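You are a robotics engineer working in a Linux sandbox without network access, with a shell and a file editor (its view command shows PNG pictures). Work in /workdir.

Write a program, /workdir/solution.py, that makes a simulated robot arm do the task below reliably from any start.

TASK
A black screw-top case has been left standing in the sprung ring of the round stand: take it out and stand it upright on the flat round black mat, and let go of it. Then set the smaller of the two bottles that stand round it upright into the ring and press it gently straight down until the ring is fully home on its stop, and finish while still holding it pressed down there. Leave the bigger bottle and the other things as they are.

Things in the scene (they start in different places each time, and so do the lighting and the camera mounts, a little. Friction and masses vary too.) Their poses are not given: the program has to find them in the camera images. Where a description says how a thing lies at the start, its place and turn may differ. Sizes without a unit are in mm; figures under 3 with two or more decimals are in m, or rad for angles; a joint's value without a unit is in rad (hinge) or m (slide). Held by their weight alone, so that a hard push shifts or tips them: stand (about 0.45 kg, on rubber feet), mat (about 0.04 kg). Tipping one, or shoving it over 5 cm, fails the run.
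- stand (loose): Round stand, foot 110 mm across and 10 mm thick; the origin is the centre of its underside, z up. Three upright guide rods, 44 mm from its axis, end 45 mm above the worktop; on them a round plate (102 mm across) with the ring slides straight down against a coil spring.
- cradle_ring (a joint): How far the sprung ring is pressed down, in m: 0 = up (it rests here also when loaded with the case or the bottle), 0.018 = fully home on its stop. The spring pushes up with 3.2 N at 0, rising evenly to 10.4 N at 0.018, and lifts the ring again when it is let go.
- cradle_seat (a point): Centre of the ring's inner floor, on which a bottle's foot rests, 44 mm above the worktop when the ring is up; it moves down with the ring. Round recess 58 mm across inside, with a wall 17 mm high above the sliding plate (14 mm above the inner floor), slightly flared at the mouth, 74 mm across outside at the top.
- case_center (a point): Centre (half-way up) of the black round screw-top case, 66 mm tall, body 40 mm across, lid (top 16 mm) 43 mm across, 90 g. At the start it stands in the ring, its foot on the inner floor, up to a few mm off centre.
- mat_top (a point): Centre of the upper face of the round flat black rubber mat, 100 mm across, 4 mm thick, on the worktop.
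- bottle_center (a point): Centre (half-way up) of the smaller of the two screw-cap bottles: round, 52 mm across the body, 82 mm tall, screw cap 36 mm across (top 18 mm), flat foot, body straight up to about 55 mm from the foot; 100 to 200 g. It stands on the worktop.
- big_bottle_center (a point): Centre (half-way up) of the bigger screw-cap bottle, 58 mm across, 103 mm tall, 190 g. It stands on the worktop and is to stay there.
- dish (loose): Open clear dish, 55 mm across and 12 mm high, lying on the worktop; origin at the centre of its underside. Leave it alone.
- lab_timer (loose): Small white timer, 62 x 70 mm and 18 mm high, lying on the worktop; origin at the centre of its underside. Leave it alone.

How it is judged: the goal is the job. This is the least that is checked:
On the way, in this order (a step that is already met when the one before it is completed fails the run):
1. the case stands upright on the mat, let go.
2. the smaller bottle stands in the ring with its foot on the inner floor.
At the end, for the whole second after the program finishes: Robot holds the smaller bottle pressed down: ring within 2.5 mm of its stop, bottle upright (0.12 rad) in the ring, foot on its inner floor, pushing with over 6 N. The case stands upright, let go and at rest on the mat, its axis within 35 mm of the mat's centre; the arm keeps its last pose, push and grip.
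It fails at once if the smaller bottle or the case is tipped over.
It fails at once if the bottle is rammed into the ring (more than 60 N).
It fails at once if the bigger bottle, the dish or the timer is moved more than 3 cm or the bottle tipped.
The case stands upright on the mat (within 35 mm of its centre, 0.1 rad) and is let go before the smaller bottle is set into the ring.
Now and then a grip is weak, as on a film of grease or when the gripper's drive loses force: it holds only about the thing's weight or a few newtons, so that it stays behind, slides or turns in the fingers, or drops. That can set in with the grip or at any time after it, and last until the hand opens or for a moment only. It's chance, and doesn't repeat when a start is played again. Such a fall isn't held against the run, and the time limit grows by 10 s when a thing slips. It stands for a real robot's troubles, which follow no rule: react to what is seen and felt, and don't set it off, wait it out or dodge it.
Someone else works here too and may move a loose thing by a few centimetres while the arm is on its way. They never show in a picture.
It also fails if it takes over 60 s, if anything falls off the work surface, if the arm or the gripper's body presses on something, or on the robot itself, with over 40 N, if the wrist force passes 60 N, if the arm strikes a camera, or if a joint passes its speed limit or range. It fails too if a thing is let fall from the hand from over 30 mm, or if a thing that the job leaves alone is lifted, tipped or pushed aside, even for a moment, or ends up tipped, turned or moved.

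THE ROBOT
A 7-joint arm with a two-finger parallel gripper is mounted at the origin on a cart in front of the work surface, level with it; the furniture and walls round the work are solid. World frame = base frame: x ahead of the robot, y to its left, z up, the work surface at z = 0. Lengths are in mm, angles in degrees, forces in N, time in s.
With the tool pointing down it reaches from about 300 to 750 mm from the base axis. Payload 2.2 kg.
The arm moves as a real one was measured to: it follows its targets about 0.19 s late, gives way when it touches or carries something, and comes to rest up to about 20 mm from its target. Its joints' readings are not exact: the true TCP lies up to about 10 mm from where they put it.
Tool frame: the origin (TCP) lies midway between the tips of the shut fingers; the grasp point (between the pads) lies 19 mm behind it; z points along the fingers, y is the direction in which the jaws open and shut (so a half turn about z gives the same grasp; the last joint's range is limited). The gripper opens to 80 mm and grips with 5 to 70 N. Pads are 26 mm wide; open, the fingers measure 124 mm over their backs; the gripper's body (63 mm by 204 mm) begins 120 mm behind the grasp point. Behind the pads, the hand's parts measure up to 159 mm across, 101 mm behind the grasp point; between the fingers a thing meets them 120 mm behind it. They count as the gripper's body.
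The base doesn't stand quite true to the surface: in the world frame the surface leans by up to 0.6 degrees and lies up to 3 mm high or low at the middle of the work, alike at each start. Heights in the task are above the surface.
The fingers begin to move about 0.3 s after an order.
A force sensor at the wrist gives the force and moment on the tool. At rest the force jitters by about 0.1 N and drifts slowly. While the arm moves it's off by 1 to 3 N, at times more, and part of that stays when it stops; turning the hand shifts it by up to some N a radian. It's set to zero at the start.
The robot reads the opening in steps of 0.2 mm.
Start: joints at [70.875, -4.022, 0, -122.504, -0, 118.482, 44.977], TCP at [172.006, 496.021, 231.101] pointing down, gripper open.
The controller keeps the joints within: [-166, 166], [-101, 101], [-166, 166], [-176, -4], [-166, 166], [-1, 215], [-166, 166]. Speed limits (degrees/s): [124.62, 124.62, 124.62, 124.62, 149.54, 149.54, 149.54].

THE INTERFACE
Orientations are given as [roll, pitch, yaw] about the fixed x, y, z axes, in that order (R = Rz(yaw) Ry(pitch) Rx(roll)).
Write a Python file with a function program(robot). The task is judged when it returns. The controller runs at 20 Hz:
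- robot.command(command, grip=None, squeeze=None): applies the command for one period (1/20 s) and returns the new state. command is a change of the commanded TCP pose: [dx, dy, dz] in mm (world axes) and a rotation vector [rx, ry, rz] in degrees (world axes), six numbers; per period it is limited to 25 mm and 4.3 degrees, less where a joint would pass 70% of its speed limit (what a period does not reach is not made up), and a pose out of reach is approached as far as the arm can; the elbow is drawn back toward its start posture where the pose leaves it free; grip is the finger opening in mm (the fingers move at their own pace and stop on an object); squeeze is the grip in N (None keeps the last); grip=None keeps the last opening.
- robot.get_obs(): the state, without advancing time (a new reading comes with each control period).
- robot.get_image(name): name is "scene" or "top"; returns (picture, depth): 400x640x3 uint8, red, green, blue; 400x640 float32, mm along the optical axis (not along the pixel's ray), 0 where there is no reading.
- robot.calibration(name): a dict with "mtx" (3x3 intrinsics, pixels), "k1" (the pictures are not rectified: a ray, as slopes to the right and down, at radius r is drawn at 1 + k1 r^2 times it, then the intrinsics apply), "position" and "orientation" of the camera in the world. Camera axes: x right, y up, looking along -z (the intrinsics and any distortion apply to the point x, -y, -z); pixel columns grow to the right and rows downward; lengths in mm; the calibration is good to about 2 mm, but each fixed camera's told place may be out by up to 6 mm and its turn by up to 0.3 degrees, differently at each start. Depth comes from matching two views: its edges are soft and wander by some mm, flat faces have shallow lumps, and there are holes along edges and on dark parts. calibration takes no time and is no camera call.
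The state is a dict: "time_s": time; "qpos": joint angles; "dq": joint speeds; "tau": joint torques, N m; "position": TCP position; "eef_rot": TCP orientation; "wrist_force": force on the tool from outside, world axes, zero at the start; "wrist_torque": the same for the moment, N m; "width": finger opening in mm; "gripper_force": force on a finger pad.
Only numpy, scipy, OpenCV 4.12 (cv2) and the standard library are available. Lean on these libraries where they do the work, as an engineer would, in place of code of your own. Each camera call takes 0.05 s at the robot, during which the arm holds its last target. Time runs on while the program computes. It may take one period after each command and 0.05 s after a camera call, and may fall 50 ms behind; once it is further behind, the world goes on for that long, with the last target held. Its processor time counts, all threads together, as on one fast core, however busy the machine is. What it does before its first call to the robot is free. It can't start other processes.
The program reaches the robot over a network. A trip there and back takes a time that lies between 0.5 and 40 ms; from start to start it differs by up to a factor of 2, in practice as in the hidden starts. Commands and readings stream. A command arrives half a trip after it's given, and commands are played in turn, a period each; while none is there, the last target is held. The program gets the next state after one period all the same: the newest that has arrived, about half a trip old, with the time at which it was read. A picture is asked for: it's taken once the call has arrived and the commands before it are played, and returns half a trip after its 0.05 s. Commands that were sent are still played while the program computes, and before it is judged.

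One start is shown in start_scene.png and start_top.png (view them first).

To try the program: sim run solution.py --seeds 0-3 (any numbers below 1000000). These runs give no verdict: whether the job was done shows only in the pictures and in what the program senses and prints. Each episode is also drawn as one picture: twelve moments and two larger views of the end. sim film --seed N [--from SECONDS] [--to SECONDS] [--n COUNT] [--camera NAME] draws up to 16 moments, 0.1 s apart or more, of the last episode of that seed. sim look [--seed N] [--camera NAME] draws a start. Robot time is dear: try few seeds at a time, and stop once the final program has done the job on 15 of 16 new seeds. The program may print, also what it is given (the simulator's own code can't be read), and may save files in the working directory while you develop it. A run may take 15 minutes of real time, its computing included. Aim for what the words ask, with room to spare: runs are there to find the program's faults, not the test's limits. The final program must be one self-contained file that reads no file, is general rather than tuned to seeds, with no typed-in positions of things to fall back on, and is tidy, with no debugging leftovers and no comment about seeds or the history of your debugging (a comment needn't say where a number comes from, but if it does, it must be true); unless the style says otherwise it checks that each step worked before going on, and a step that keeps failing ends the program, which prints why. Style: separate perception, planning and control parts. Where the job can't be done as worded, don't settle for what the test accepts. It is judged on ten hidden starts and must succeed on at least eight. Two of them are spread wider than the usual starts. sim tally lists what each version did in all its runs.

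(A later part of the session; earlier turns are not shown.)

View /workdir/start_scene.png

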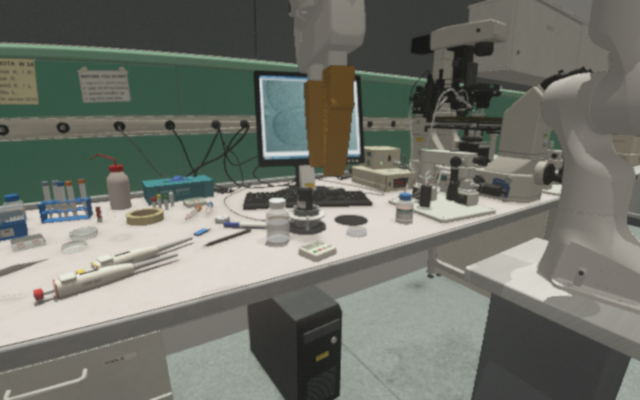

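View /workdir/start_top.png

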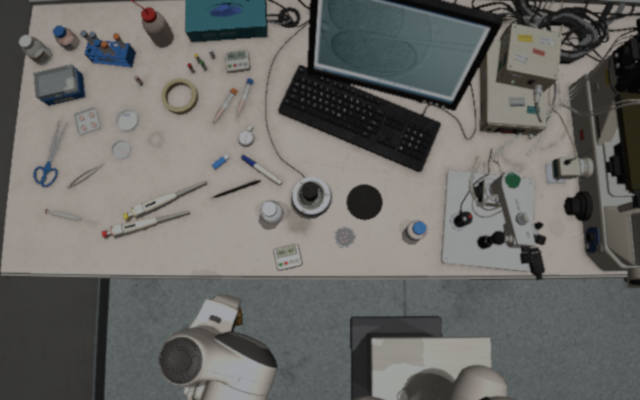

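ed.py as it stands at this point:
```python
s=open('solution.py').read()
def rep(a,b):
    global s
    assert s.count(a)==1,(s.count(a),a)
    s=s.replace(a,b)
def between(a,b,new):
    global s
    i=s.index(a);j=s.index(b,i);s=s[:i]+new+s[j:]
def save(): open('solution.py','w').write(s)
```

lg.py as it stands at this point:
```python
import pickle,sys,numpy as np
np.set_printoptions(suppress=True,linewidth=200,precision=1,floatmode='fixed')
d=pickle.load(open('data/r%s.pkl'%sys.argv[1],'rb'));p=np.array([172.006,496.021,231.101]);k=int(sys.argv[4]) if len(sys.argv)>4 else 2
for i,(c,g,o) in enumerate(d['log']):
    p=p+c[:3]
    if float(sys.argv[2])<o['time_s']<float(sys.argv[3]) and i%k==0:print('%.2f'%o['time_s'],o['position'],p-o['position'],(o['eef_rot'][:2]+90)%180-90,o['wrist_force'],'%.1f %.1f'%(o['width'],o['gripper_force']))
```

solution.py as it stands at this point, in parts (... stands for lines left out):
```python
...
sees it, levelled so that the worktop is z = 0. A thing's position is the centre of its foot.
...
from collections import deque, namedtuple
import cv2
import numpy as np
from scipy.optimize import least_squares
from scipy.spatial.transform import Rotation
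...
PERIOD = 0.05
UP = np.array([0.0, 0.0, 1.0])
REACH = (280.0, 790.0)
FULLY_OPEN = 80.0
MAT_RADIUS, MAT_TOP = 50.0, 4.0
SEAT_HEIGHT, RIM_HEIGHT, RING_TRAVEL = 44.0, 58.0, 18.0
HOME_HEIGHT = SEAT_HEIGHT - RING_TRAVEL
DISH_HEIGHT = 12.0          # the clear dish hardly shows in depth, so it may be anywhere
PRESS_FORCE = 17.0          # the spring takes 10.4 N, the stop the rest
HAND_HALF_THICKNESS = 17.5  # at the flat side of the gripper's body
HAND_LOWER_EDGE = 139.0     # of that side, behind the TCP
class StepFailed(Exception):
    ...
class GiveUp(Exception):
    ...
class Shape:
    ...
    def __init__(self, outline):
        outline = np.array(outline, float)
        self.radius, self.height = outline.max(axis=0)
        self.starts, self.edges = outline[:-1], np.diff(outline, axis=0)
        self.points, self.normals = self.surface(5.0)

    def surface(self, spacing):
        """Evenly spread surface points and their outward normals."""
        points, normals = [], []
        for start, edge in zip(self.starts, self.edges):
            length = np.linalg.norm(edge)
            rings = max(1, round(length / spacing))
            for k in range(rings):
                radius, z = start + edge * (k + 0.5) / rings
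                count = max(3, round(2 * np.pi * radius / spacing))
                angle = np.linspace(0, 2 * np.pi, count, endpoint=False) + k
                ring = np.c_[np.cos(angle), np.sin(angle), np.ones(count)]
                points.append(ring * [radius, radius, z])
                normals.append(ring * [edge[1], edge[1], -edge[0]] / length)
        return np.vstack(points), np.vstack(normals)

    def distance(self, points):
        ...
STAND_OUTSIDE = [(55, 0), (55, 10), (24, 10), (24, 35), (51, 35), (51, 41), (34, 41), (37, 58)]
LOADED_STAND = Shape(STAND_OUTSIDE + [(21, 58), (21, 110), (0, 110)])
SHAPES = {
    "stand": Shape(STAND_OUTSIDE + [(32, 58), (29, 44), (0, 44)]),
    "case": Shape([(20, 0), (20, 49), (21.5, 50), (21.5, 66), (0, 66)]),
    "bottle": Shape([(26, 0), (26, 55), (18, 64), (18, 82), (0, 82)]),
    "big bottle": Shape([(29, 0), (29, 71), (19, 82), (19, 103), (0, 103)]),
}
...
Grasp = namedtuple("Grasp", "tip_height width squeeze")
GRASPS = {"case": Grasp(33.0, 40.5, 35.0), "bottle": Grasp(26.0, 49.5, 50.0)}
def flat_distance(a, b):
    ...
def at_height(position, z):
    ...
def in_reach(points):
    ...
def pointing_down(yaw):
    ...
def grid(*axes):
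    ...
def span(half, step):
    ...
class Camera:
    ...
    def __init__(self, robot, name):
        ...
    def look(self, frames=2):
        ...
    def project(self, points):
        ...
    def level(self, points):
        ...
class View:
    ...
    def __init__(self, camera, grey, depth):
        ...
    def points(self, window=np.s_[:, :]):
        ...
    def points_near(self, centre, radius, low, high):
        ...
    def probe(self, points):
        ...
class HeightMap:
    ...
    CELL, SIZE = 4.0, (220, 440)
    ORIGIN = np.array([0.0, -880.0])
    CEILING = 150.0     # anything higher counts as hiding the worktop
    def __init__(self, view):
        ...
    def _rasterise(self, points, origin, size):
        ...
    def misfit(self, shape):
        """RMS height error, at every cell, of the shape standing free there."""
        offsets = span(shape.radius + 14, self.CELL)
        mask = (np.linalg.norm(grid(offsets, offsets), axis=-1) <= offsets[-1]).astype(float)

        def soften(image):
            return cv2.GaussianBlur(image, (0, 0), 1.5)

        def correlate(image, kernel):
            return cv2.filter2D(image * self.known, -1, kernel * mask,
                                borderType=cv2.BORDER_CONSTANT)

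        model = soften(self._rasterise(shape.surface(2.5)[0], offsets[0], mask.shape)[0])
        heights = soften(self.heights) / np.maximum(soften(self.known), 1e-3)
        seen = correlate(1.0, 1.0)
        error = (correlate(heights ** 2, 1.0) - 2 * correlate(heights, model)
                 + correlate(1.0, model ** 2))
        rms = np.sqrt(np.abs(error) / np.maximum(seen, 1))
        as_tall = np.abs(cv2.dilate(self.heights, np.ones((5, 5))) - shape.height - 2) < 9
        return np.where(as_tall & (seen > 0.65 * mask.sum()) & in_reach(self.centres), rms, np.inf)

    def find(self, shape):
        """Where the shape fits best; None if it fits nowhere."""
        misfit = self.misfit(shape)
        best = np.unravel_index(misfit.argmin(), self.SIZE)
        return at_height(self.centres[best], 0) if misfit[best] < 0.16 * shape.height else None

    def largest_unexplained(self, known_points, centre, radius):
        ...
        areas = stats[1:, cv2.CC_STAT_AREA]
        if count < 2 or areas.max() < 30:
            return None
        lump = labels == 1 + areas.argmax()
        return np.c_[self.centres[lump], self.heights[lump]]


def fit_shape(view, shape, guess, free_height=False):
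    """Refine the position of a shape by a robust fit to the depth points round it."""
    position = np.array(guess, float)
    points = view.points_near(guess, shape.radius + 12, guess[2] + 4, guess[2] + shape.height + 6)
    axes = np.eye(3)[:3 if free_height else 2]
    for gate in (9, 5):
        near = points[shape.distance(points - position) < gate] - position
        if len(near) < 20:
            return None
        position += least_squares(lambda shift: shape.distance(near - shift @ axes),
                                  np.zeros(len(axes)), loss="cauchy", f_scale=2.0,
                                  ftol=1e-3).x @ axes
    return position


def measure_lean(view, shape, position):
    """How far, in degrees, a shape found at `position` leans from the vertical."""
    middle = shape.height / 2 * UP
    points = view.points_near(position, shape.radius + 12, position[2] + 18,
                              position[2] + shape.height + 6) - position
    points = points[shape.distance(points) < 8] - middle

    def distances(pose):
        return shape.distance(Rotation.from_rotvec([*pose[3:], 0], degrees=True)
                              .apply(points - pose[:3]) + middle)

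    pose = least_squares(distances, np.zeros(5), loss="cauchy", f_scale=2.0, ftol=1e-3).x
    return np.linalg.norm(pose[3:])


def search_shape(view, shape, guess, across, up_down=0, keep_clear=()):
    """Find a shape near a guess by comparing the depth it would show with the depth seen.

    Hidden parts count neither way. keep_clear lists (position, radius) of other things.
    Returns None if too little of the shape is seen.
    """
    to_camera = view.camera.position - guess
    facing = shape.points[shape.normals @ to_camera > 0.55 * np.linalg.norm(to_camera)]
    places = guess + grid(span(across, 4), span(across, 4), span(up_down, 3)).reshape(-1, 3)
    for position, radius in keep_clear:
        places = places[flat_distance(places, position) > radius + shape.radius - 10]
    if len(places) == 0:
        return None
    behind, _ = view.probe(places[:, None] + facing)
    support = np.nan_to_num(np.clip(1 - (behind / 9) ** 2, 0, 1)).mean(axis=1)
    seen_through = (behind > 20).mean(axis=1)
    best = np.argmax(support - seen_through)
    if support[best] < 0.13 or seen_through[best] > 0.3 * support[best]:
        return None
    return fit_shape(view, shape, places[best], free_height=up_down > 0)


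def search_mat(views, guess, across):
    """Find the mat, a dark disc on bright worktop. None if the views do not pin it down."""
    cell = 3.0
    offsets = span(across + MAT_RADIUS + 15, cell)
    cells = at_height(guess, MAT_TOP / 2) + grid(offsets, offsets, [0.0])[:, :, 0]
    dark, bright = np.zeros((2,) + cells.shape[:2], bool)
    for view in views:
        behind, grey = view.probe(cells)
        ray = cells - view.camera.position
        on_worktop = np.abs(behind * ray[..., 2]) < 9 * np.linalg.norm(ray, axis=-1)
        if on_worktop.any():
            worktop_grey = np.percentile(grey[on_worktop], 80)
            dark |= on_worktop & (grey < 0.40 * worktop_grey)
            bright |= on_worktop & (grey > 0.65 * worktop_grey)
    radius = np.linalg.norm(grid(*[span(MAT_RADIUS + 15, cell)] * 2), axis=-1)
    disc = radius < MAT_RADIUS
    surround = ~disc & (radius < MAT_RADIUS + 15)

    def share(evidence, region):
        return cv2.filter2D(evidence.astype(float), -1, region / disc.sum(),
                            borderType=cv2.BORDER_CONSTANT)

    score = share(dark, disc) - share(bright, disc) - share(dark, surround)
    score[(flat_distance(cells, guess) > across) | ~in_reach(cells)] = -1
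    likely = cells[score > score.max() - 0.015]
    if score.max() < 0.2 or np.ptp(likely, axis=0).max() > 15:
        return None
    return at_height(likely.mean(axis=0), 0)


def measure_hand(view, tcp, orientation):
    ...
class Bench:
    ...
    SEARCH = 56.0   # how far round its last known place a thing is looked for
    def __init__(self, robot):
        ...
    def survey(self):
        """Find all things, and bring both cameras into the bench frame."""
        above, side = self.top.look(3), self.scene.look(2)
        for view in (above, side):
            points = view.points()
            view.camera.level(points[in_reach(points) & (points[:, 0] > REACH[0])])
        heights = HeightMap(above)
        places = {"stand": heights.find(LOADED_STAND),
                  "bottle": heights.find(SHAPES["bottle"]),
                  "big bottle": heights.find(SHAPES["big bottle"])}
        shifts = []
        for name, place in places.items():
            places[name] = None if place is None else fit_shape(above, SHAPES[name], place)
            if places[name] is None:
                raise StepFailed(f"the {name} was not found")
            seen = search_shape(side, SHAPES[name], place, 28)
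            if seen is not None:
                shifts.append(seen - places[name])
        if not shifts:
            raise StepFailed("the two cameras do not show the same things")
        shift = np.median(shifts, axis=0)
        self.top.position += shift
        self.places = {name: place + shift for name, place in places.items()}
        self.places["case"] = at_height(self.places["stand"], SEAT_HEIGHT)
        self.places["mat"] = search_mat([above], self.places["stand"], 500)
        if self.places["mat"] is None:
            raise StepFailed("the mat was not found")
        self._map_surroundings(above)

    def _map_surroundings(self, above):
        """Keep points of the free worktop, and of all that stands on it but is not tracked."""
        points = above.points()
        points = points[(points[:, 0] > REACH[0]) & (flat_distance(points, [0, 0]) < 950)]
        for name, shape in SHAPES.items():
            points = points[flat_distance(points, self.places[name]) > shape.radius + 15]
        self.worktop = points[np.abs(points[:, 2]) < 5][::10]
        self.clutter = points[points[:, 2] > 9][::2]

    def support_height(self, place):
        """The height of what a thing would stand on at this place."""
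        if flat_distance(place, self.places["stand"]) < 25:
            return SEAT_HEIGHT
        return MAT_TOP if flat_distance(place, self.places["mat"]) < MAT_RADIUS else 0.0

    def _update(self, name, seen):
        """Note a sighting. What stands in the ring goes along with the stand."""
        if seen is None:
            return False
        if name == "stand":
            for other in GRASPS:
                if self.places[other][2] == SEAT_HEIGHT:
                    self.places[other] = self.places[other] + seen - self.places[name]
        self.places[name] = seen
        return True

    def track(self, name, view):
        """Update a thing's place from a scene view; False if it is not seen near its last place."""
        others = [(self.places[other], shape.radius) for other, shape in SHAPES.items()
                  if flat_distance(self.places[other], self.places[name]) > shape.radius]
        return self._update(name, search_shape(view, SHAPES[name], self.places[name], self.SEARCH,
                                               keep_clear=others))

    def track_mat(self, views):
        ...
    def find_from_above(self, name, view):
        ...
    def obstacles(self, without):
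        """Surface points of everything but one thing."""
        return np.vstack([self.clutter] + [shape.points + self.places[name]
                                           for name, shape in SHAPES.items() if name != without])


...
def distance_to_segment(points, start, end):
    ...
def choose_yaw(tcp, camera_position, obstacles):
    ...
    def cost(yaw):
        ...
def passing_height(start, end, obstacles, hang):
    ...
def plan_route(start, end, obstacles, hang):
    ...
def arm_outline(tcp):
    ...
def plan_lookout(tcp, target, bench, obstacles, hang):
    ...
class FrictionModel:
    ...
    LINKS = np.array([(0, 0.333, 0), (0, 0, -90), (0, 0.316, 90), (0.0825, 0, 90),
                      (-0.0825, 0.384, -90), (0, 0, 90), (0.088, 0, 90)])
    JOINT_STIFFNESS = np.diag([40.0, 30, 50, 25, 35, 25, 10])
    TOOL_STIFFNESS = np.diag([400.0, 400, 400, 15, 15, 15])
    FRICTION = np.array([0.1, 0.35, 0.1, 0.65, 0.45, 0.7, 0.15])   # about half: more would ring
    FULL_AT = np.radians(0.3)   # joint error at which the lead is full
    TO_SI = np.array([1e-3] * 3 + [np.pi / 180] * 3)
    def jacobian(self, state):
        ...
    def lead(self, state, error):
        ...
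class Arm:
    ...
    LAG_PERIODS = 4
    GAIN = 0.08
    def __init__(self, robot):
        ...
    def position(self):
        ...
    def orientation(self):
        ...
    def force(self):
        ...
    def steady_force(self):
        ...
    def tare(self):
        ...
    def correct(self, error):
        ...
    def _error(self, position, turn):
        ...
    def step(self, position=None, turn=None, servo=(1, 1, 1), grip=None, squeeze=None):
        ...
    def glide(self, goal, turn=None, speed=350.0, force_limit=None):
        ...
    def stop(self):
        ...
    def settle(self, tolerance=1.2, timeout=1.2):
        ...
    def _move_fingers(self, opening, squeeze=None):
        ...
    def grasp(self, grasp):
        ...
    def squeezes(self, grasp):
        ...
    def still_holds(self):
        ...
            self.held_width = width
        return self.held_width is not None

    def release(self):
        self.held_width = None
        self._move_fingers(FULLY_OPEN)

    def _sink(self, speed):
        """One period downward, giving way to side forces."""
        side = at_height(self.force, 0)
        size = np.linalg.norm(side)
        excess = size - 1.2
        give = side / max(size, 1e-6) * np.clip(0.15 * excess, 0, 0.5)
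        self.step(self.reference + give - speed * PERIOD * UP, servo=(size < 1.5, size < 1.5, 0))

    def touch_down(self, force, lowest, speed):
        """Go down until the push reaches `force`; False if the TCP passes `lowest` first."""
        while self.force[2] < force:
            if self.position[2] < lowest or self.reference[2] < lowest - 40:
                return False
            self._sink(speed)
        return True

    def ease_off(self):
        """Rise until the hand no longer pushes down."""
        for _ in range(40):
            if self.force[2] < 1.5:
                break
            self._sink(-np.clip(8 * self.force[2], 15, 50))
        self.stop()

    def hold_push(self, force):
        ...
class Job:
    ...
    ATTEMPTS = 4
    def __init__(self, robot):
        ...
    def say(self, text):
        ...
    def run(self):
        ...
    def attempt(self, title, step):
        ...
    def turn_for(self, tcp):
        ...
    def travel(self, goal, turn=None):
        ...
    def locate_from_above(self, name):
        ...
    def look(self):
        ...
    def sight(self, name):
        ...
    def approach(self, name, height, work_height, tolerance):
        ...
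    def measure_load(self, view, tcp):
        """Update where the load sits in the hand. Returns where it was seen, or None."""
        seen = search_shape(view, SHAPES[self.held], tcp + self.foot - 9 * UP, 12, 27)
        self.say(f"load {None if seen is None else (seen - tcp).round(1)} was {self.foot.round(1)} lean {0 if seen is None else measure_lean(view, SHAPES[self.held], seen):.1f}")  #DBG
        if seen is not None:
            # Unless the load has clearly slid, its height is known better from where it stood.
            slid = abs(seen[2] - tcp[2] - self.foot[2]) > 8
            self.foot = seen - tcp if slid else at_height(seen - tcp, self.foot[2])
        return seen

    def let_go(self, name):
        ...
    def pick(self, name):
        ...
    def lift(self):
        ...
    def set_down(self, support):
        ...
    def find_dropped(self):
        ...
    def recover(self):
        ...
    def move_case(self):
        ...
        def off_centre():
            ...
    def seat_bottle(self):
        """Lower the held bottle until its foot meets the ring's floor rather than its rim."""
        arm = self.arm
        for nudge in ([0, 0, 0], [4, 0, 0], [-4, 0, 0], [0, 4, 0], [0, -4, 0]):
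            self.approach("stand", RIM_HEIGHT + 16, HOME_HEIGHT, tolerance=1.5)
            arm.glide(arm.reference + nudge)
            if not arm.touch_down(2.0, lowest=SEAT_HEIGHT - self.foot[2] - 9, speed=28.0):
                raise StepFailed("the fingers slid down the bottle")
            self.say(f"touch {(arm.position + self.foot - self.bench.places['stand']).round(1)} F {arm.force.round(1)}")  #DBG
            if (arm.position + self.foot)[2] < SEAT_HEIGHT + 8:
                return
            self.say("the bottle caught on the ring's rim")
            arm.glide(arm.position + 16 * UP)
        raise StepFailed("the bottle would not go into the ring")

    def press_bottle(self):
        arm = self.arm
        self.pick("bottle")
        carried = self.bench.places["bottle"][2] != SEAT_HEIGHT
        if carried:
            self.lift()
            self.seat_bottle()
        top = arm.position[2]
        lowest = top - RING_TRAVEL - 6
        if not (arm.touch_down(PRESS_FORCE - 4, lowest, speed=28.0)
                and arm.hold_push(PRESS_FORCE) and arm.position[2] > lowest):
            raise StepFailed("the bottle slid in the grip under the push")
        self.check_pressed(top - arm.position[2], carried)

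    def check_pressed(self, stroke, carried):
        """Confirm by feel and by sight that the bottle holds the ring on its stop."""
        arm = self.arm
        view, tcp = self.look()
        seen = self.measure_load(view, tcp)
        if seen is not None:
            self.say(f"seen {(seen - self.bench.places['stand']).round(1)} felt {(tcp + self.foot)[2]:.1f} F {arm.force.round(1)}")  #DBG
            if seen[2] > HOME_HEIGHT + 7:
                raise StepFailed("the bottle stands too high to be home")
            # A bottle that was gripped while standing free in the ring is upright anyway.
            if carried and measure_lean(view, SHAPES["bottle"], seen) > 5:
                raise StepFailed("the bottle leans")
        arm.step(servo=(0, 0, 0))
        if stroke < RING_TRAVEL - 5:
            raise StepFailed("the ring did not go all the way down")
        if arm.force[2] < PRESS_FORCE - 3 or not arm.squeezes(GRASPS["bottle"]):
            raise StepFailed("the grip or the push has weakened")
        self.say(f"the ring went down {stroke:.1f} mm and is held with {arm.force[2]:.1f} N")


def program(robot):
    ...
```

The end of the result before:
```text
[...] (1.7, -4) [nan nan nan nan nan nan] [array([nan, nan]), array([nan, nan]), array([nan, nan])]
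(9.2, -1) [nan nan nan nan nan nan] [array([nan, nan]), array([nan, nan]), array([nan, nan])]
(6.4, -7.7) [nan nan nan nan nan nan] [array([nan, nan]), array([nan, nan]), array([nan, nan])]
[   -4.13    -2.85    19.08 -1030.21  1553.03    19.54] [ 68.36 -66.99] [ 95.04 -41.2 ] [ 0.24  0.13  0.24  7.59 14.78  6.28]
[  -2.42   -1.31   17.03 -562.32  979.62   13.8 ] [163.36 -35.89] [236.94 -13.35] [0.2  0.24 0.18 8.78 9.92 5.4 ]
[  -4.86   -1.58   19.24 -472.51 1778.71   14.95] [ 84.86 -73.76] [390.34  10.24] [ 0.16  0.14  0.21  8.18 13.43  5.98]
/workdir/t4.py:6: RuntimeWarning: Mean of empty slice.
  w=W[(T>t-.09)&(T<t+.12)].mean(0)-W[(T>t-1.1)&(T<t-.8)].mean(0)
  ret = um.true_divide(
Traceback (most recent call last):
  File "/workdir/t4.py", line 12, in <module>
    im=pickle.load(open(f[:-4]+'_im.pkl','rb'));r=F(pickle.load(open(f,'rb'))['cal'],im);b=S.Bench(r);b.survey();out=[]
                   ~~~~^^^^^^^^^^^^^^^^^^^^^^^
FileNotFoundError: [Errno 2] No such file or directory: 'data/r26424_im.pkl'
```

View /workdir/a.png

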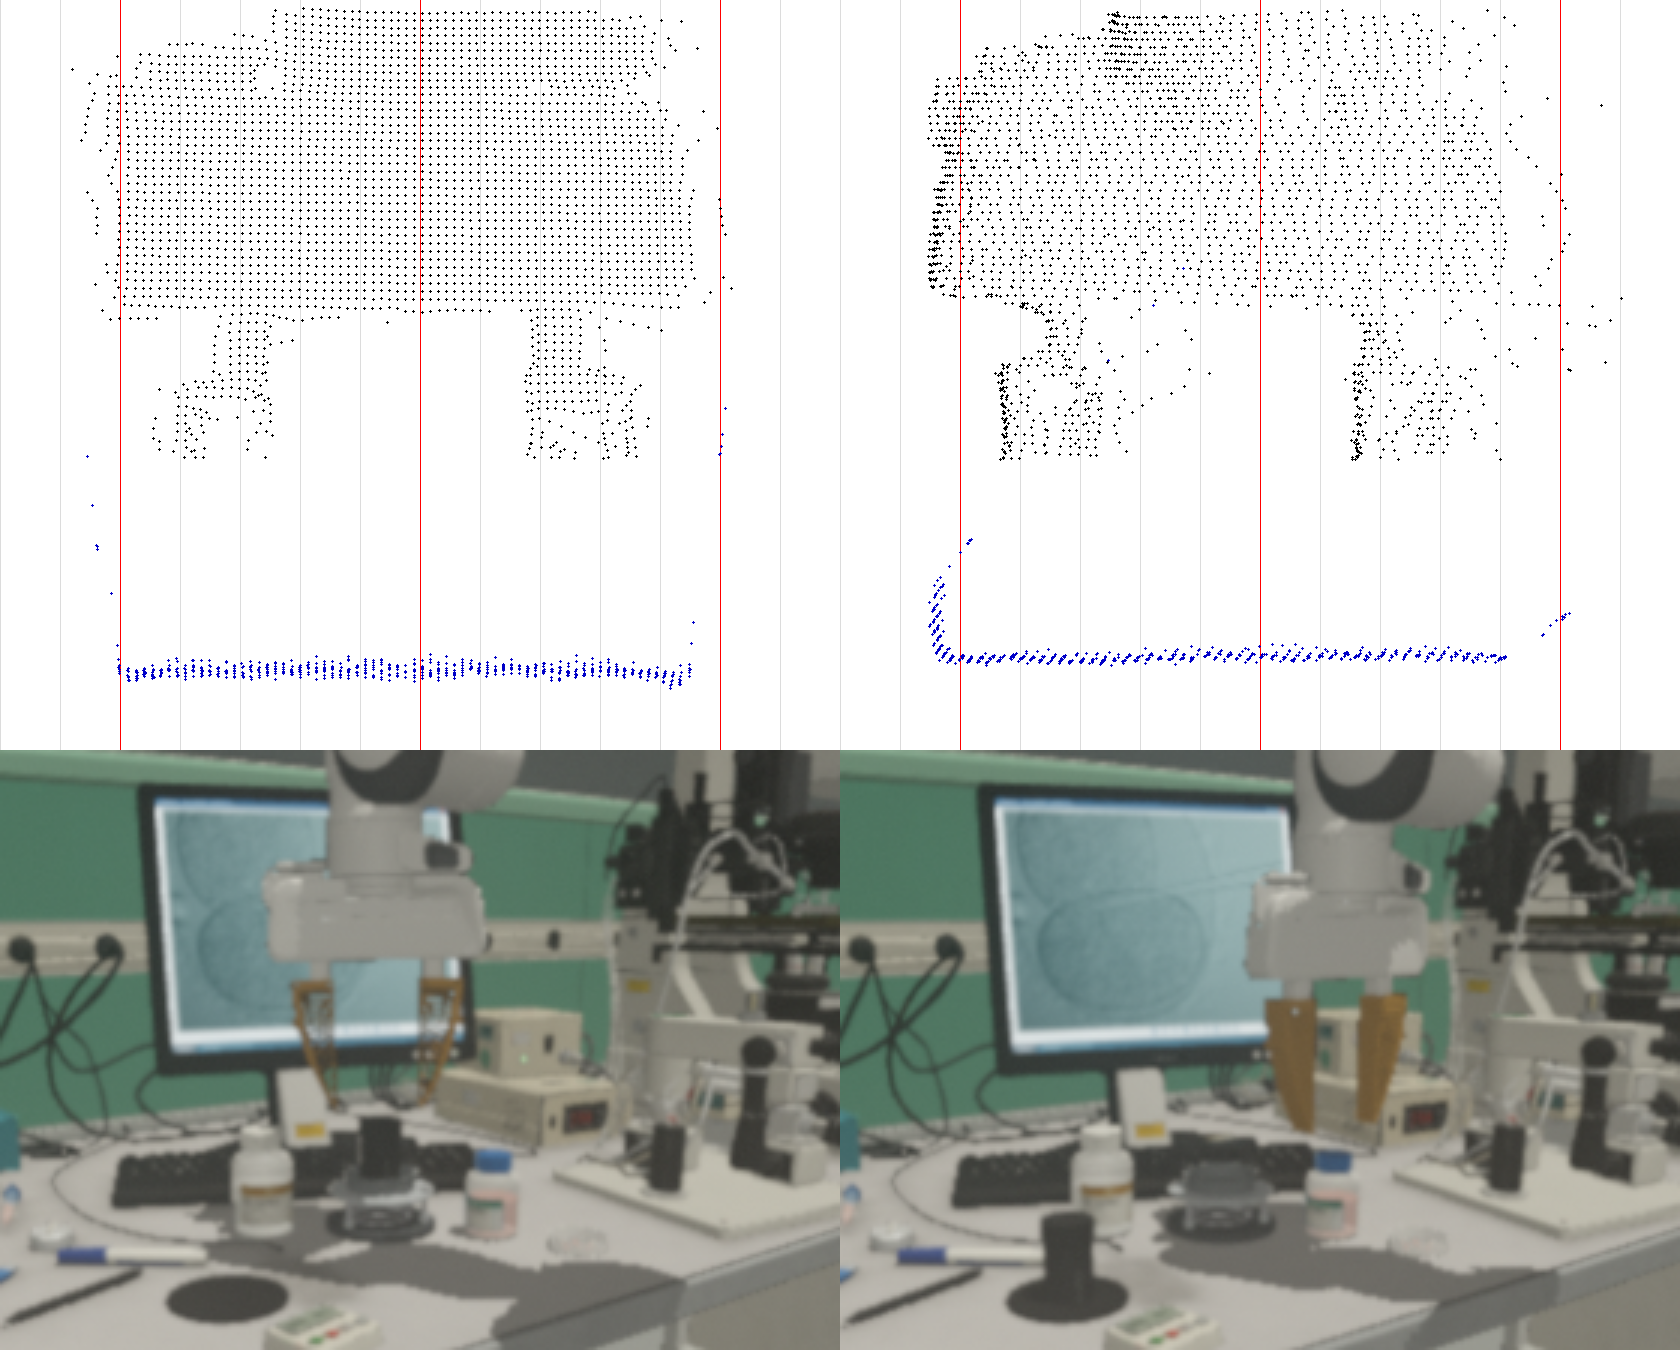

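```bash
cd /workdir; python3 - <<'E'
from ed import *
rep('''        as_tall = np.abs(cv2.dilate(self.heights, np.ones((5, 5))) - shape.height - 2) < 9
''','''        as_tall = np.abs(cv2.dilate(self.heights, np.ones((5, 5))) - shape.axis_height - 2) < 9
''')
rep('''        self.starts, self.edges''','''        self.axis_height = outline[-1, 1]
        self.starts, self.edges''')
rep("misfit[best] < 0.16 * shape.height","misfit[best] < 6 + 0.1 * shape.height")
rep('''    def _sink(self, speed):''','''    def _sink(self, speed, sideways=0.0):''')
rep('''        self.step(self.reference + give - speed * PERIOD * UP, servo=(size < 1.5, size < 1.5, 0))''','''        self.step(self.reference + sideways + give - speed * PERIOD * UP,
                  servo=(size < 1.5, size < 1.5, 0))''')
rep("    def ease_off(self",'''    def spiral_in(self, force, height):
        """Slide outward in a spiral under a light push; True once the TCP sinks to `height`."""
        angle, radius, offset = np.arctan2(self.force[1], self.force[0]), 0.0, np.zeros(3)
        for _ in range(160):
            if self.position[2] < height:
                return True
            before = offset
            if self.force[2] > 0.6 * force:
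                if radius < 6:
                    radius += 0.8
                else:
                    angle, radius = angle + 1.1 / radius, radius + 0.7 / radius
                offset = radius * np.array([np.cos(angle), np.sin(angle), 0])
            self._sink(np.clip(7 * (force - self.force[2]), -15, 28), offset - before)
        return False

    def ease_off(self''')
between("        for nudge in","    def press_bottle",'''        self.approach("stand", RIM_HEIGHT + 16, HOME_HEIGHT, tolerance=1.5)
        seated = SEAT_HEIGHT - self.foot[2]
        for _ in range(3):
            if not arm.touch_down(2.0, lowest=seated - 9, speed=28.0):
                raise StepFailed("the fingers slid down the bottle")
            self.say(f"touch {(arm.position + self.foot - self.bench.places['stand']).round(1)} F {arm.force.round(1)}")  #DBG
            if arm.position[2] < seated + 6:
                return
            self.say("the bottle is on the ring's rim; feeling for the recess")
            if not arm.spiral_in(4.5, arm.position[2] - 8):
                break
        raise StepFailed("the bottle would not go into the ring")

''')
save()
E
for x in A:14 C:12; do cat solution.py f${x%:*}.txt rec.txt > fault${x%:*}.py; sim run fault${x%:*}.py --seeds ${x#*:} | grep -vE "lined|hand \[|weight"; done
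```

```text
seed 14: ran (31.74 s, 0.33 s of it while the program computed)
  peaks (forces smoothed over 0.04 s; joint_speed as a share of its limit): {'wrist_N': 17.56, 'joint_speed': 0.52}
  printed:
      0.0 s  surveying the bench: done
      0.0 s  {'stand': [572.0, 215.0], 'bottle': [495.0, 138.0], 'big bottle': [626.0, 321.0], 'case': [572.0, 215.0], 'mat': [484.0, 428.0]}
      3.6 s  case moved [-0.7  3.5  0. ]
      7.7 s  grasp 39.8 35.0 F [-0.3 -0.2  0.4] err [-0.9 -0.   0.8]
      9.5 s  load [ -0.5  -2.1 -37.5] was [ -0.   -0.  -33.8] lean 2.1
     12.4 s  load [ -0.8  -5.1 -34.7] was [ -0.5  -2.1 -33.8] lean 0.9
     12.4 s  mat moved [-3.   1.5  0. ]
     14.3 s  touch [481.7 430.3   4.6] F [ 0.3 -1.2  4.1]
     15.7 s  case [ 2.8 -1.9  4. ]
     15.7 s  moving the case to the mat: done
     17.9 s  bottle moved [0.1 0.8 0. ]
     21.8 s  grasp 48.2 50.0 F [0.1 0.2 0.1] err [-0.6 -0.1 -0. ]
     23.5 s  load [  1.2   3.1 -28.8] was [ -0.  -0. -26.] lean 1.5
     25.4 s  load [ -0.9   0.8 -32.5] was [  1.2   3.1 -26. ] lean 3.2
     25.4 s  stand moved [0.2 0.1 0. ]
     27.8 s  touch [ 6.1 -3.8 57. ] F [-1.5  1.2  2.6]
     27.8 s  the bottle is on the ring's rim; feeling for the recess
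     28.6 s  touch [ 1.  -0.9 44.8] F [-0.7  0.8  2.4]
     30.4 s  load [ -1.6  -0.3 -30.4] was [ -0.9   0.8 -26. ] lean 2.8
     30.4 s  seen [ 0.4 -1.8 22.6] felt 27.0 F [-4.  -1.  17.7]
     30.4 s  the ring went down 17.8 mm and is held with 18.2 N
     30.4 s  pressing the bottle home: done
    data/r25935
seed 14 drawn, picture: /workdir/pics/film_29_14.png
1 run
seed 12: ran (48.37 s, 0.69 s of it while the program computed)
  peaks (forces smoothed over 0.04 s; joint_speed as a share of its limit): {'wrist_N': 19.79, 'joint_speed': 0.41}
  printed:
      0.0 s  surveying the bench: done
      0.0 s  {'stand': [461.0, 276.0], 'bottle': [428.0, 380.0], 'big bottle': [510.0, 125.0], 'case': [461.0, 276.0], 'mat': [611.0, 287.0]}
      4.0 s  case moved [-3.7 -1.8  0. ]
      7.3 s  grasp 39.8 35.0 F [ 0.2 -0.3  0.5] err [-0.1  1.3  1.6]
      8.9 s  load [  0.4  -0.2 -37.1] was [ -0.   -0.  -34.6] lean 2.2
     11.4 s  load [ -0.2   0.7 -38.2] was [  0.4  -0.2 -34.6] lean 1.6
     11.4 s  mat moved [-7.  8.  0.]
     13.5 s  touch [602.5 294.9   4.9] F [-0.5 -0.2  1.8]
     14.9 s  case [-0.4 -2.1  4. ]
     14.9 s  moving the case to the mat: done
     16.9 s  moving aside to see the bottle from above
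     21.7 s  bottle moved [0. 0. 0.]
     25.2 s  grasp 48.4 49.9 F [ 0.  -0.   0.1] err [-0.3 -0.8  1.1]
     26.9 s  load [ -2.4  -2.3 -28.1] was [ -0.   -0.  -27.1] lean 1.3
     29.3 s  load [ -2.   -0.4 -29.3] was [ -2.4  -2.3 -27.1] lean 2.5
     29.3 s  moving aside to see the stand from above
     33.1 s  load [ -2.   -0.5 -29.6] was [ -2.   -0.4 -27.1] lean 1.5
     33.1 s  stand moved [0. 0. 0.]
     35.6 s  touch [-1.2  0.7 42.3] F [-0.6  0.   2.7]
     37.1 s  pressing the bottle home: the bottle slid in the grip under the push
     39.1 s  load [ -3.9  -0.7 -16.6] was [ -2.   -0.5 -27.1] lean 2.5
     41.4 s  bottle moved [-0.6  0.   0. ]
     44.6 s  grasp 48.4 49.9 F [-0.2 -0.2 -0.4] err [-0.7  0.4  0.8]
     46.9 s  load [ -0.1  -1.5 -28. ] was [ -0.   -0.  -26.8] lean 1.6
     46.9 s  seen [-0.1  0.9 24.2] felt 25.4 F [-2.9 -1.8 17.6]
     46.9 s  the ring went down 18.6 mm and is held with 17.3 N
     46.9 s  pressing the bottle home: done
    data/r26424
seed 12 drawn, picture: /workdir/pics/film_30_12.png
1 run
```

```bash
cd /workdir; python3 - <<'E'
from ed import *
between('        places = {"stand": heights.find',"        if not shifts:",'''        places, shifts = {}, []
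        for name in ("stand", "bottle", "big bottle"):
            place = heights.find(LOADED_STAND if name == "stand" else SHAPES[name])
            place = None if place is None else fit_shape(above, SHAPES[name], place)
            if place is None:
                if name == "big bottle":
                    continue    # it is then avoided as clutter
                raise StepFailed(f"the {name} was not found")
            places[name] = place
            seen = search_shape(side, SHAPES[name], place, 28)
            if seen is not None:
                shifts.append(seen - place)
''')
rep('''        for name, shape in SHAPES.items():
            points = points[flat_distance(points, self.places[name]) > shape.radius + 15]''','''        for place, shape in self._solids():
            points = points[flat_distance(points, place) > shape.radius + 15]''')
rep("    def _map_surroundings",'''    def _solids(self, without=None):
        return [(place, SHAPES[name]) for name, place in self.places.items()
                if name in SHAPES and name != without]

    def _map_surroundings''')
between("        others = [(self.places[other]","        return self._update(name, search_shape",'''        others = [(place, shape.radius) for place, shape in self._solids()
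                  if flat_distance(place, self.places[name]) > shape.radius]
''')
between("        return np.vstack([self.clutter]","\n\n# ---",'''        return np.vstack([self.clutter]
                         + [shape.points + place for place, shape in self._solids(without)])
''')
save()
E
sed -i 's/\[7,-3,0\]/[-6,8,0]/' fA.txt; sed -i 's/45 if s.held/170 if s.held/' fB.txt
for x in A:13 B:11; do cat solution.py f${x%:*}.txt rec.txt > fault${x%:*}.py; sim run fault${x%:*}.py --seeds ${x#*:} | grep -vE "lined|hand \[|weight"; done
```

```text
seed 13: ran (44.06 s, 0.41 s of it while the program computed)
  peaks (forces smoothed over 0.04 s; joint_speed as a share of its limit): {'wrist_N': 19.84, 'joint_speed': 0.46}; upsets: ['mat was moved 32 mm at 1.9 s']
  printed:
      0.0 s  surveying the bench: done
      0.0 s  {'stand': [483.0, 301.0], 'bottle': [624.0, 347.0], 'big bottle': [482.0, 100.0], 'case': [483.0, 301.0], 'mat': [483.0, 452.0]}
      3.9 s  case moved [-3.   5.3  0. ]
      7.0 s  grasp 39.8 35.0 F [-0.1 -0.1  0.5] err [-2.   1.8 -1. ]
      8.7 s  load [  2.1  -1.5 -34.8] was [ -0.  -0. -32.] lean 0.9
     11.2 s  load [  0.5  -3.9 -34.3] was [  2.1  -1.5 -32. ] lean 0.8
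     11.2 s  the mat has moved
     12.7 s  load [  1.1  -3.4 -33.5] was [  0.5  -3.9 -32. ] lean 2.0
     12.7 s  mat moved [0. 0. 0.]
     14.6 s  touch [459.9 427.    4.6] F [-0.7 -0.9  2.4]
     16.0 s  case [-0.8 -2.5  4. ]
     16.0 s  moving the case to the mat: done
     18.0 s  bottle moved [ 0.1 -0.7  0. ]
     21.6 s  grasp 48.4 50.0 F [-0.3 -0.   0.1] err [-1.1  0.8  1.1]
     23.6 s  load [ -1.9  -2.9 -31.5] was [ -0.   -0.  -27.1] lean 1.8
     26.4 s  load [ -0.5  -2.8 -30.3] was [ -1.9  -2.9 -27.1] lean 3.2
     26.4 s  stand moved [-0.2 -0.   0. ]
     29.1 s  touch [-7.2  7.8 55.1] F [ 0.  -0.9  2.4]
     29.1 s  the bottle is on the ring's rim; feeling for the recess
     30.1 s  touch [ 0.1  3.1 46.5] F [-0.1 -1.9  3.4]
     31.8 s  load [ -7.2  -0.6 -48.6] was [ -0.5  -2.8 -27.1] lean 8.4
     31.8 s  seen [-5.   4.2  4.1] felt 4.1 F [-3.4 -3.2 17.2]
     31.8 s  pressing the bottle home: the bottle leans
     33.8 s  load [ -7.1   0.7 -50.5] was [ -7.2  -0.6 -48.6] lean 7.9
     36.2 s  bottle moved [ 7.1 -4.4  0. ]
     40.0 s  grasp 47.4 49.9 F [ 0.6  0.4 -1. ] err [ 0.8  0.3 -0.5]
     42.6 s  load [ -6.5   1.3 -43. ] was [ -0.   -0.  -25.5] lean 11.9
     42.6 s  seen [-3.7  2.   7.2] felt 7.2 F [-3.1 -0.6 17.4]
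     42.7 s  the ring went down 19.3 mm and is held with 17.1 N
     42.7 s  pressing the bottle home: done
    data/r28337
seed 13 drawn, picture: /workdir/pics/film_31_13.png
1 run
seed 11: ran (20.13 s, 0.81 s of it while the program computed)
  peaks (forces smoothed over 0.04 s; joint_speed as a share of its limit): {'wrist_N': 3.14, 'joint_speed': 0.28}
  printed:
      0.0 s  surveying the bench: done
      0.0 s  {'stand': [523.0, 243.0], 'bottle': [504.0, 359.0], 'big bottle': [490.0, 37.0], 'case': [523.0, 243.0], 'mat': [394.0, 486.0]}
      3.9 s  case moved [-0.5  5.9  0. ]
      7.3 s  grasp 39.8 35.0 F [-0.3  0.   0.4] err [-0.5  1.1 -1.5]
      9.0 s  load [  1.6   0.  -34.2] was [ -0.   -0.  -31.5] lean 0.9
     11.5 s  moving the case to the mat: the load slid out of the grip
     13.1 s  moving aside to see the case from above
     15.7 s  moving aside to see the case from above
     16.6 s  moving the case to the mat: the case is not to be seen on the mat
     16.6 s  moving aside to see the case from above
     17.6 s  moving the case to the mat: the case is not to be seen on the mat
     17.6 s  moving aside to see the case from above
     18.5 s  moving the case to the mat: the case is not to be seen on the mat
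     18.5 s  stopped: moving the case to the mat failed 4 times
    data/r26052
seed 11 drawn, picture: /workdir/pics/film_32_11.png
1 run
```

```bash
cd /workdir; cat > t5.py <<'E'
exec(open('t2.py').read().split('for f in')[0])
import cv2
z=lambda a,k:cv2.resize(np.ascontiguousarray(a),None,fx=k,fy=k,interpolation=2)
im=pickle.load(open('data/r26052_im.pkl','rb'))
sc=[x for x in im if x[0]=='scene'];tp=[x for x in im if x[0]=='top']
print([ (x[1]['time_s'],x[1]['position']) for x in tp[3::3]])
r1=np.hstack([z(sc[-1][2][0][130:320,160:440,::-1],3),z(tp[-1][2][0][130:320,160:440,::-1],3)])
f='data/r28337.pkl';im=pickle.load(open(f[:-4]+'_im.pkl','rb'));r=F(pickle.load(open(f,'rb'))['cal'],im);b=S.Bench(r);b.survey()
r.i=len(im)-2;v=b.scene.look();rr,cc,dd=b.scene.project(b.places['stand']+[0,0,60]);w=np.s_[rr-45:rr+45,cc-60:cc+60]
r2=np.hstack([z(im[-1][2][0][w][...,::-1],7),cv2.resize(cv2.applyColorMap(np.nan_to_num(np.clip((v.depth[w]-dd)*1.5+128,0,255)).astype('u1'),cv2.COLORMAP_TURBO),None,fx=7,fy=7,interpolation=0)])
cv2.imwrite('a.png',np.vstack([r1,r2]))
E
python3 t5.py; python3 lg.py 26052 10.8 12.2 2
```

View /workdir/a.png

View /workdir/pics/film_32_11.png

```text
[(15.7083, array([473.1, 320.5, 170.7])), (16.6417, array([473.2, 321.8, 171.5])), (17.5583, array([473.3, 321.9, 172. ])), (18.475, array([473.7, 321.4, 172.1]))]
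10.86 [406.3 452.9 141.3] [-6.3 26.0  4.7] [-0.0  0.1] [-1.0  1.1 -1.2] 39.8 35.0
10.96 [399.8 465.1 140.8] [-1.9 18.0  5.0] [-0.0  0.1] [-0.4  1.6 -0.8] 42.7 0.5
11.06 [395.7 474.3 140.9] [ 2.9 10.7  2.5] [-0.0  0.1] [-0.9  1.1  0.1] 51.6 0.0
11.16 [393.8 480.1 141.1] [ 6.6  6.5 -9.4] [0.1 0.1] [-0.8  2.2  0.4] 58.6 0.0
11.26 [393.0 481.8 139.7] [  6.3   3.1 -25.8] [-0.0  0.1] [-0.4  0.8  0.6] 52.9 0.0
11.36 [393.2 481.7 134.1] [  5.6   2.6 -40.0] [-0.2  0.1] [-0.7  1.1  1.8] 43.5 0.0
11.46 [394.5 482.4 121.5] [  4.2   1.9 -44.2] [0.1 0.1] [-0.6  1.6  0.8] 33.4 0.0
11.56 [394.7 481.4 102.3] [  4.0   2.8 -23.5] [0.1 0.1] [-0.8  0.6  0.1] 23.5 0.0
11.66 [394.0 480.0  83.1] [ 1.6  2.0 26.2] [-0.1  0.2] [-0.6  0.3 -1.8] 13.4 0.0
11.76 [392.9 478.9  75.3] [ 2.7  3.1 34.0] [-0.5  0.3] [-0.8 -0.0 -2.1] 3.7 0.0
11.86 [394.9 481.9  81.8] [ 0.6  0.1 27.5] [0.1 0.1] [-0.9  1.4 -0.0] 0.5 0.0
11.96 [396.5 483.9  90.2] [-1.0 -1.9 19.1] [ 0.5 -0.2] [-0.7  1.0  0.8] 0.5 0.0
12.06 [397.0 484.3  95.4] [-1.5 -2.3 13.9] [ 0.7 -0.3] [-0.9  1.0  0.8] 0.5 0.0
12.16 [397.3 484.2  96.8] [-1.8 -2.3 12.5] [ 0.8 -0.4] [-0.6  0.9  0.6] 0.7 0.0
```

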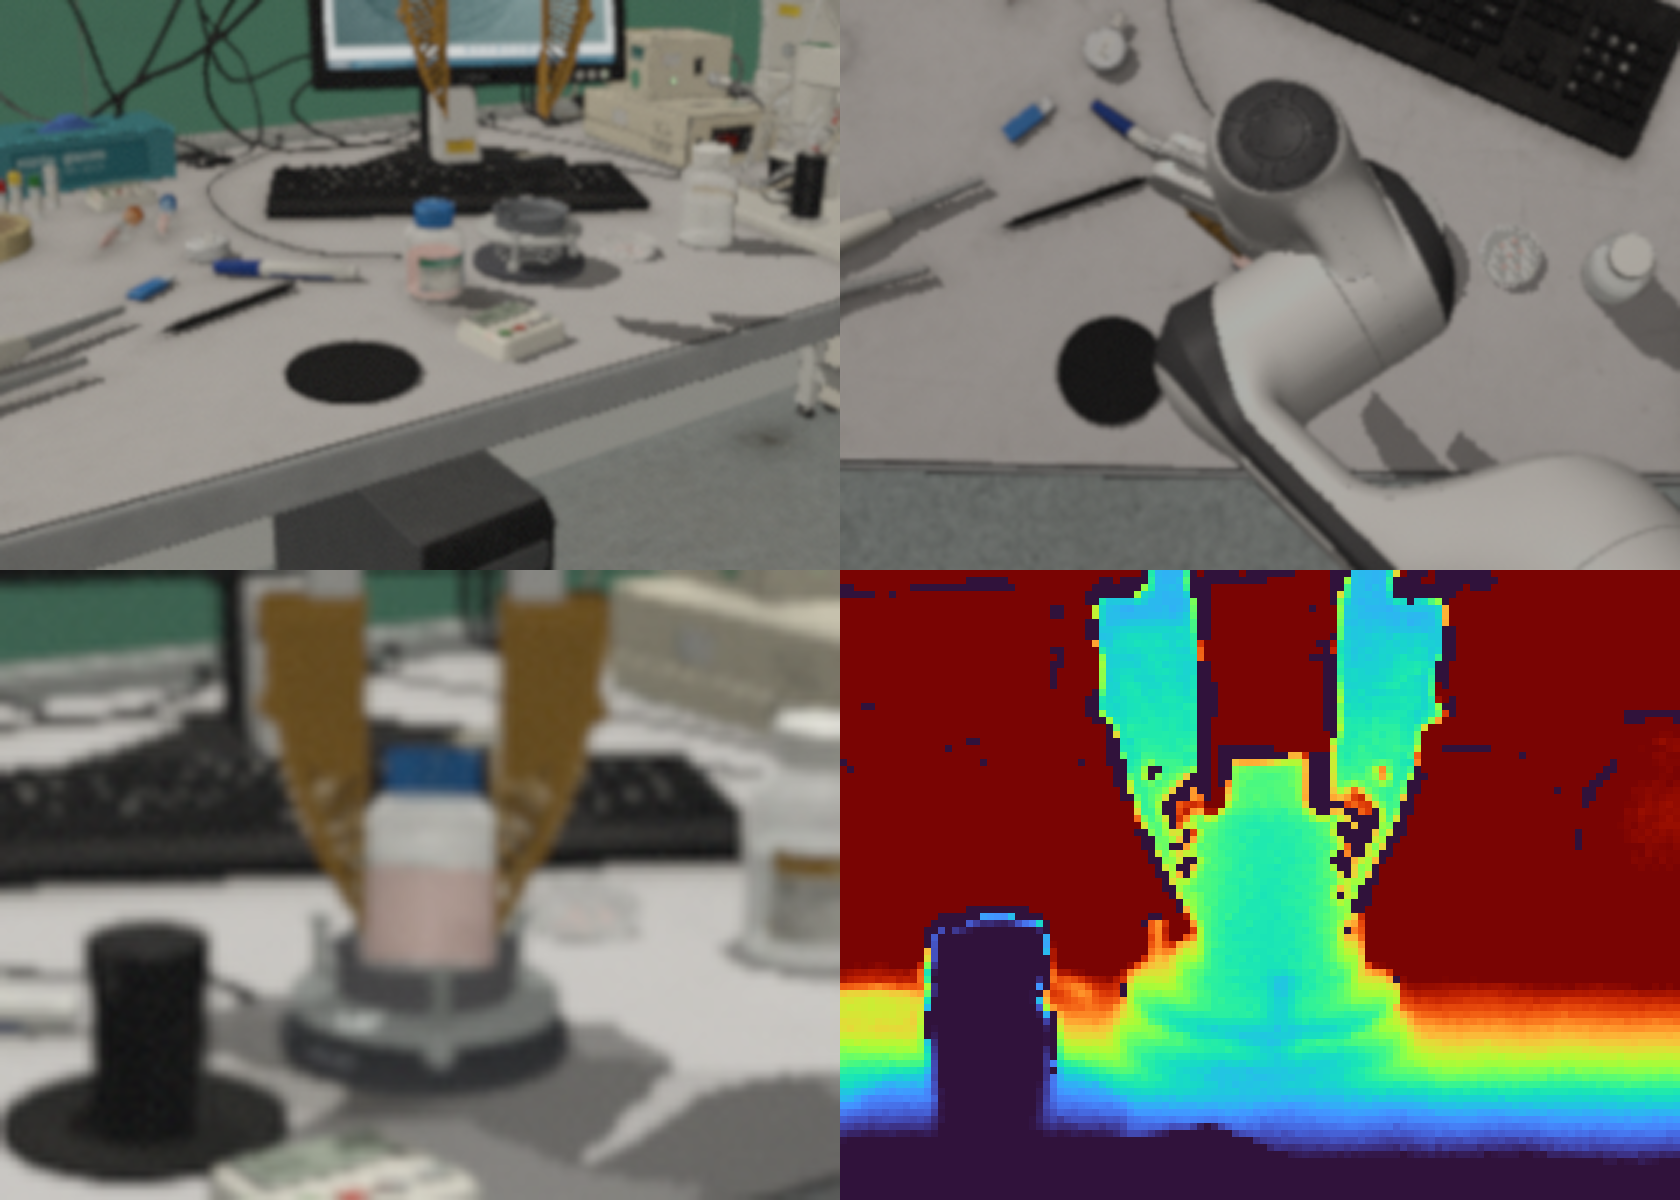

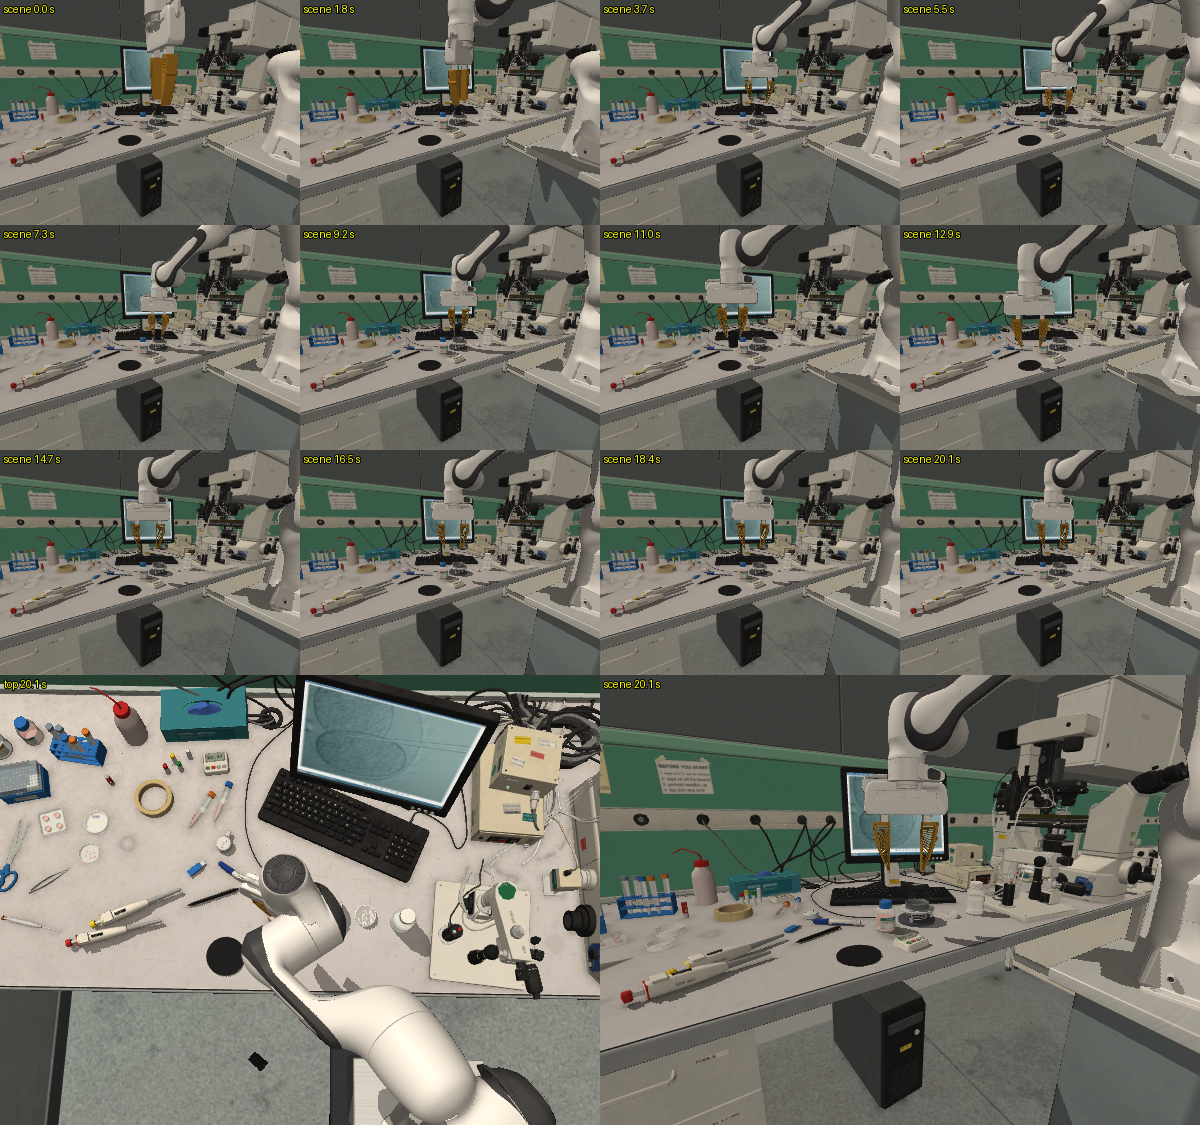

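```bash
cd /workdir; python3 - <<'E'
from ed import *
rep("def fit_shape(view, shape, guess, free_height=False):","def fit_shape(view, shape, guess, free_height=False, ignore_below=0.0):")
rep("    points = view.points_near(guess, shape.radius + 12, guess[2] + 4, guess[2] + shape.height + 6)","""    points = view.points_near(guess, shape.radius + 12, max(guess[2], ignore_below) + 4,
                              guess[2] + shape.height + 6)""")
rep("up_down=0, keep_clear=()):","up_down=0, keep_clear=(), ignore_below=0.0):")
between("    behind, _ = view.probe(places","def search_mat",'''
    def compare(samples):
        """For each place, the shares of the surface that are matched and seen through."""
        points = places[:, None] + samples
        behind = np.where(points[..., 2] > ignore_below, view.probe(points)[0], np.nan)
        match = np.nan_to_num(np.clip(1 - (behind / 9) ** 2, 0, 1))
        return match.sum(axis=1) / len(facing), (behind > 20).sum(axis=1) / len(facing)

    support, seen_through = compare(facing)
    too_tall, _ = compare(facing[facing[:, 2] > shape.height - 16] + 20 * UP)
    best = np.argmax(support - seen_through - 2 * too_tall)
    if support[best] < 0.13 or seen_through[best] > 0.3 * support[best]:
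        return None
    return fit_shape(view, shape, places[best], up_down > 0, ignore_below)


''')
rep('''        seen = search_shape(view, SHAPES[self.held], tcp + self.foot - 9 * UP, 12, 27)''','''        seen = search_shape(view, SHAPES[self.held], tcp + self.foot - 9 * UP, 12, 27,
                            ignore_below=self.bench.covered_height(self.held, tcp))''')
rep('''        return self._update(name, search_shape(view, SHAPES[name], self.places[name], self.SEARCH,
                                               keep_clear=others))''','''        seen = search_shape(view, SHAPES[name], self.places[name], self.SEARCH, keep_clear=others,
                            ignore_below=self.covered_height(name, self.places[name]))
        return self._update(name, seen)''')
rep("    def _update(self",'''    def covered_height(self, name, place):
        """Up to what height the ring could be mistaken for a thing at this place."""
        return RIM_HEIGHT if name != "stand" and self.support_height(place) == SEAT_HEIGHT else 0.0

    def _update(self''')
rep("position[2] + 18,","position[2] + 25,")
rep('''a shape found at `position` leans''','''the upper part of a shape found at `position` leans''')
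rep('''            if seen[2] > HOME_HEIGHT + 7:
                raise StepFailed("the bottle stands too high to be home")''','''            if seen[2] > HOME_HEIGHT + 7:
                raise StepFailed("the bottle stands too high to be home")''')
save()
E
cat > t6.py <<'E'
exec(open('t2.py').read().split('for f in')[0])
for g in sorted(glob.glob('data/r*_im.pkl')):
    im=pickle.load(open(g,'rb'));r=F(pickle.load(open(g.replace('_im',''),'rb'))['cal'],im);b=S.Bench(r);b.survey();print(g)
    for i in range(5,len(im)-1):
        n,o,x=im[i]
        if n=='scene' and im[i+1][0]=='scene' and im[i+1][1]['time_s']==o['time_s'] and 30<o['width']<55:
            r.i=i;v=b.scene.look();nm='case' if o['width']<43 else 'bottle';t=o['position']+[-4,4,-7]
            p=S.search_shape(v,S.SHAPES[nm],t-[0,0,S.GRASPS[nm][0]+9],12,27,ignore_below=b.covered_height(nm,t))
            print('  ',o['time_s'],nm,None if p is None else (p-t,p[2].round(1),S.measure_lean(v,S.SHAPES[nm],p).round(1)))
E
python3 t6.py | sed 's/np.float64//g'
```

```text
data/r25935_im.pkl
   9.2917 case (array([  0.9,   2.3, -38.3]), (66.8), (2.2))
   12.2417 case (array([  0.8,  -0.7, -35.6]), (22.4), (1.0))
   23.2667 bottle (array([  2.8,   6.5, -25.6]), (24.2), (4.5))
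   25.2167 bottle (array([  0.7,   4. , -29.5]), (66.9), (3.5))
   30.1667 bottle (array([  0.7,   2.9, -27.2]), (22.9), (3.1))
data/r26052_im.pkl
   8.725 case (array([  0.3,  -2. , -34.8]), (69.8), (1.7))
data/r26424_im.pkl
   8.6917 case (array([  0.9,  -4.2, -34.5]), (67.1), (3.4))
   11.2167 case (array([  0.2,  -2.8, -35.7]), (18.7), (1.2))
   26.6667 bottle (array([ -0.6,  -4.2, -27.5]), (25.0), (1.7))
   29.0917 bottle (array([ -0.2,  -2.1, -28.8]), (72.7), (3.3))
   32.8417 bottle (array([ -0.2,  -2.6, -29.3]), (71.6), (1.9))
   38.8667 bottle (array([ -1.8,  -2.9, -15.9]), (44.0), (2.3))
   46.6583 bottle (array([  0.9,  -4.8, -25.3]), (24.2), (1.9))
data/r28337_im.pkl
   8.4583 case (array([ -0.2,  -3.1, -34.5]), (69.3), (1.5))
   10.9333 case (array([ -1.7,  -5.5, -34.2]), (20.7), (1.0))
   12.4333 case (array([ -1.3,  -4.7, -33.3]), (19.6), (2.7))
   23.3667 bottle (array([ -3.4,  -2.4, -33.9]), (21.7), (3.1))
   26.1833 bottle (array([ -1. ,  -1.6, -33. ]), (72.0), (4.0))
   31.6 bottle (array([ -1.1,  -4.4, -31.9]), (23.3), (21.0))
   33.6167 bottle (array([ -5.2,  -1.3, -44.4]), (31.1), (19.7))
   42.4083 bottle (array([ -1.9,  -3.8, -27.3]), (22.3), (20.6))
```

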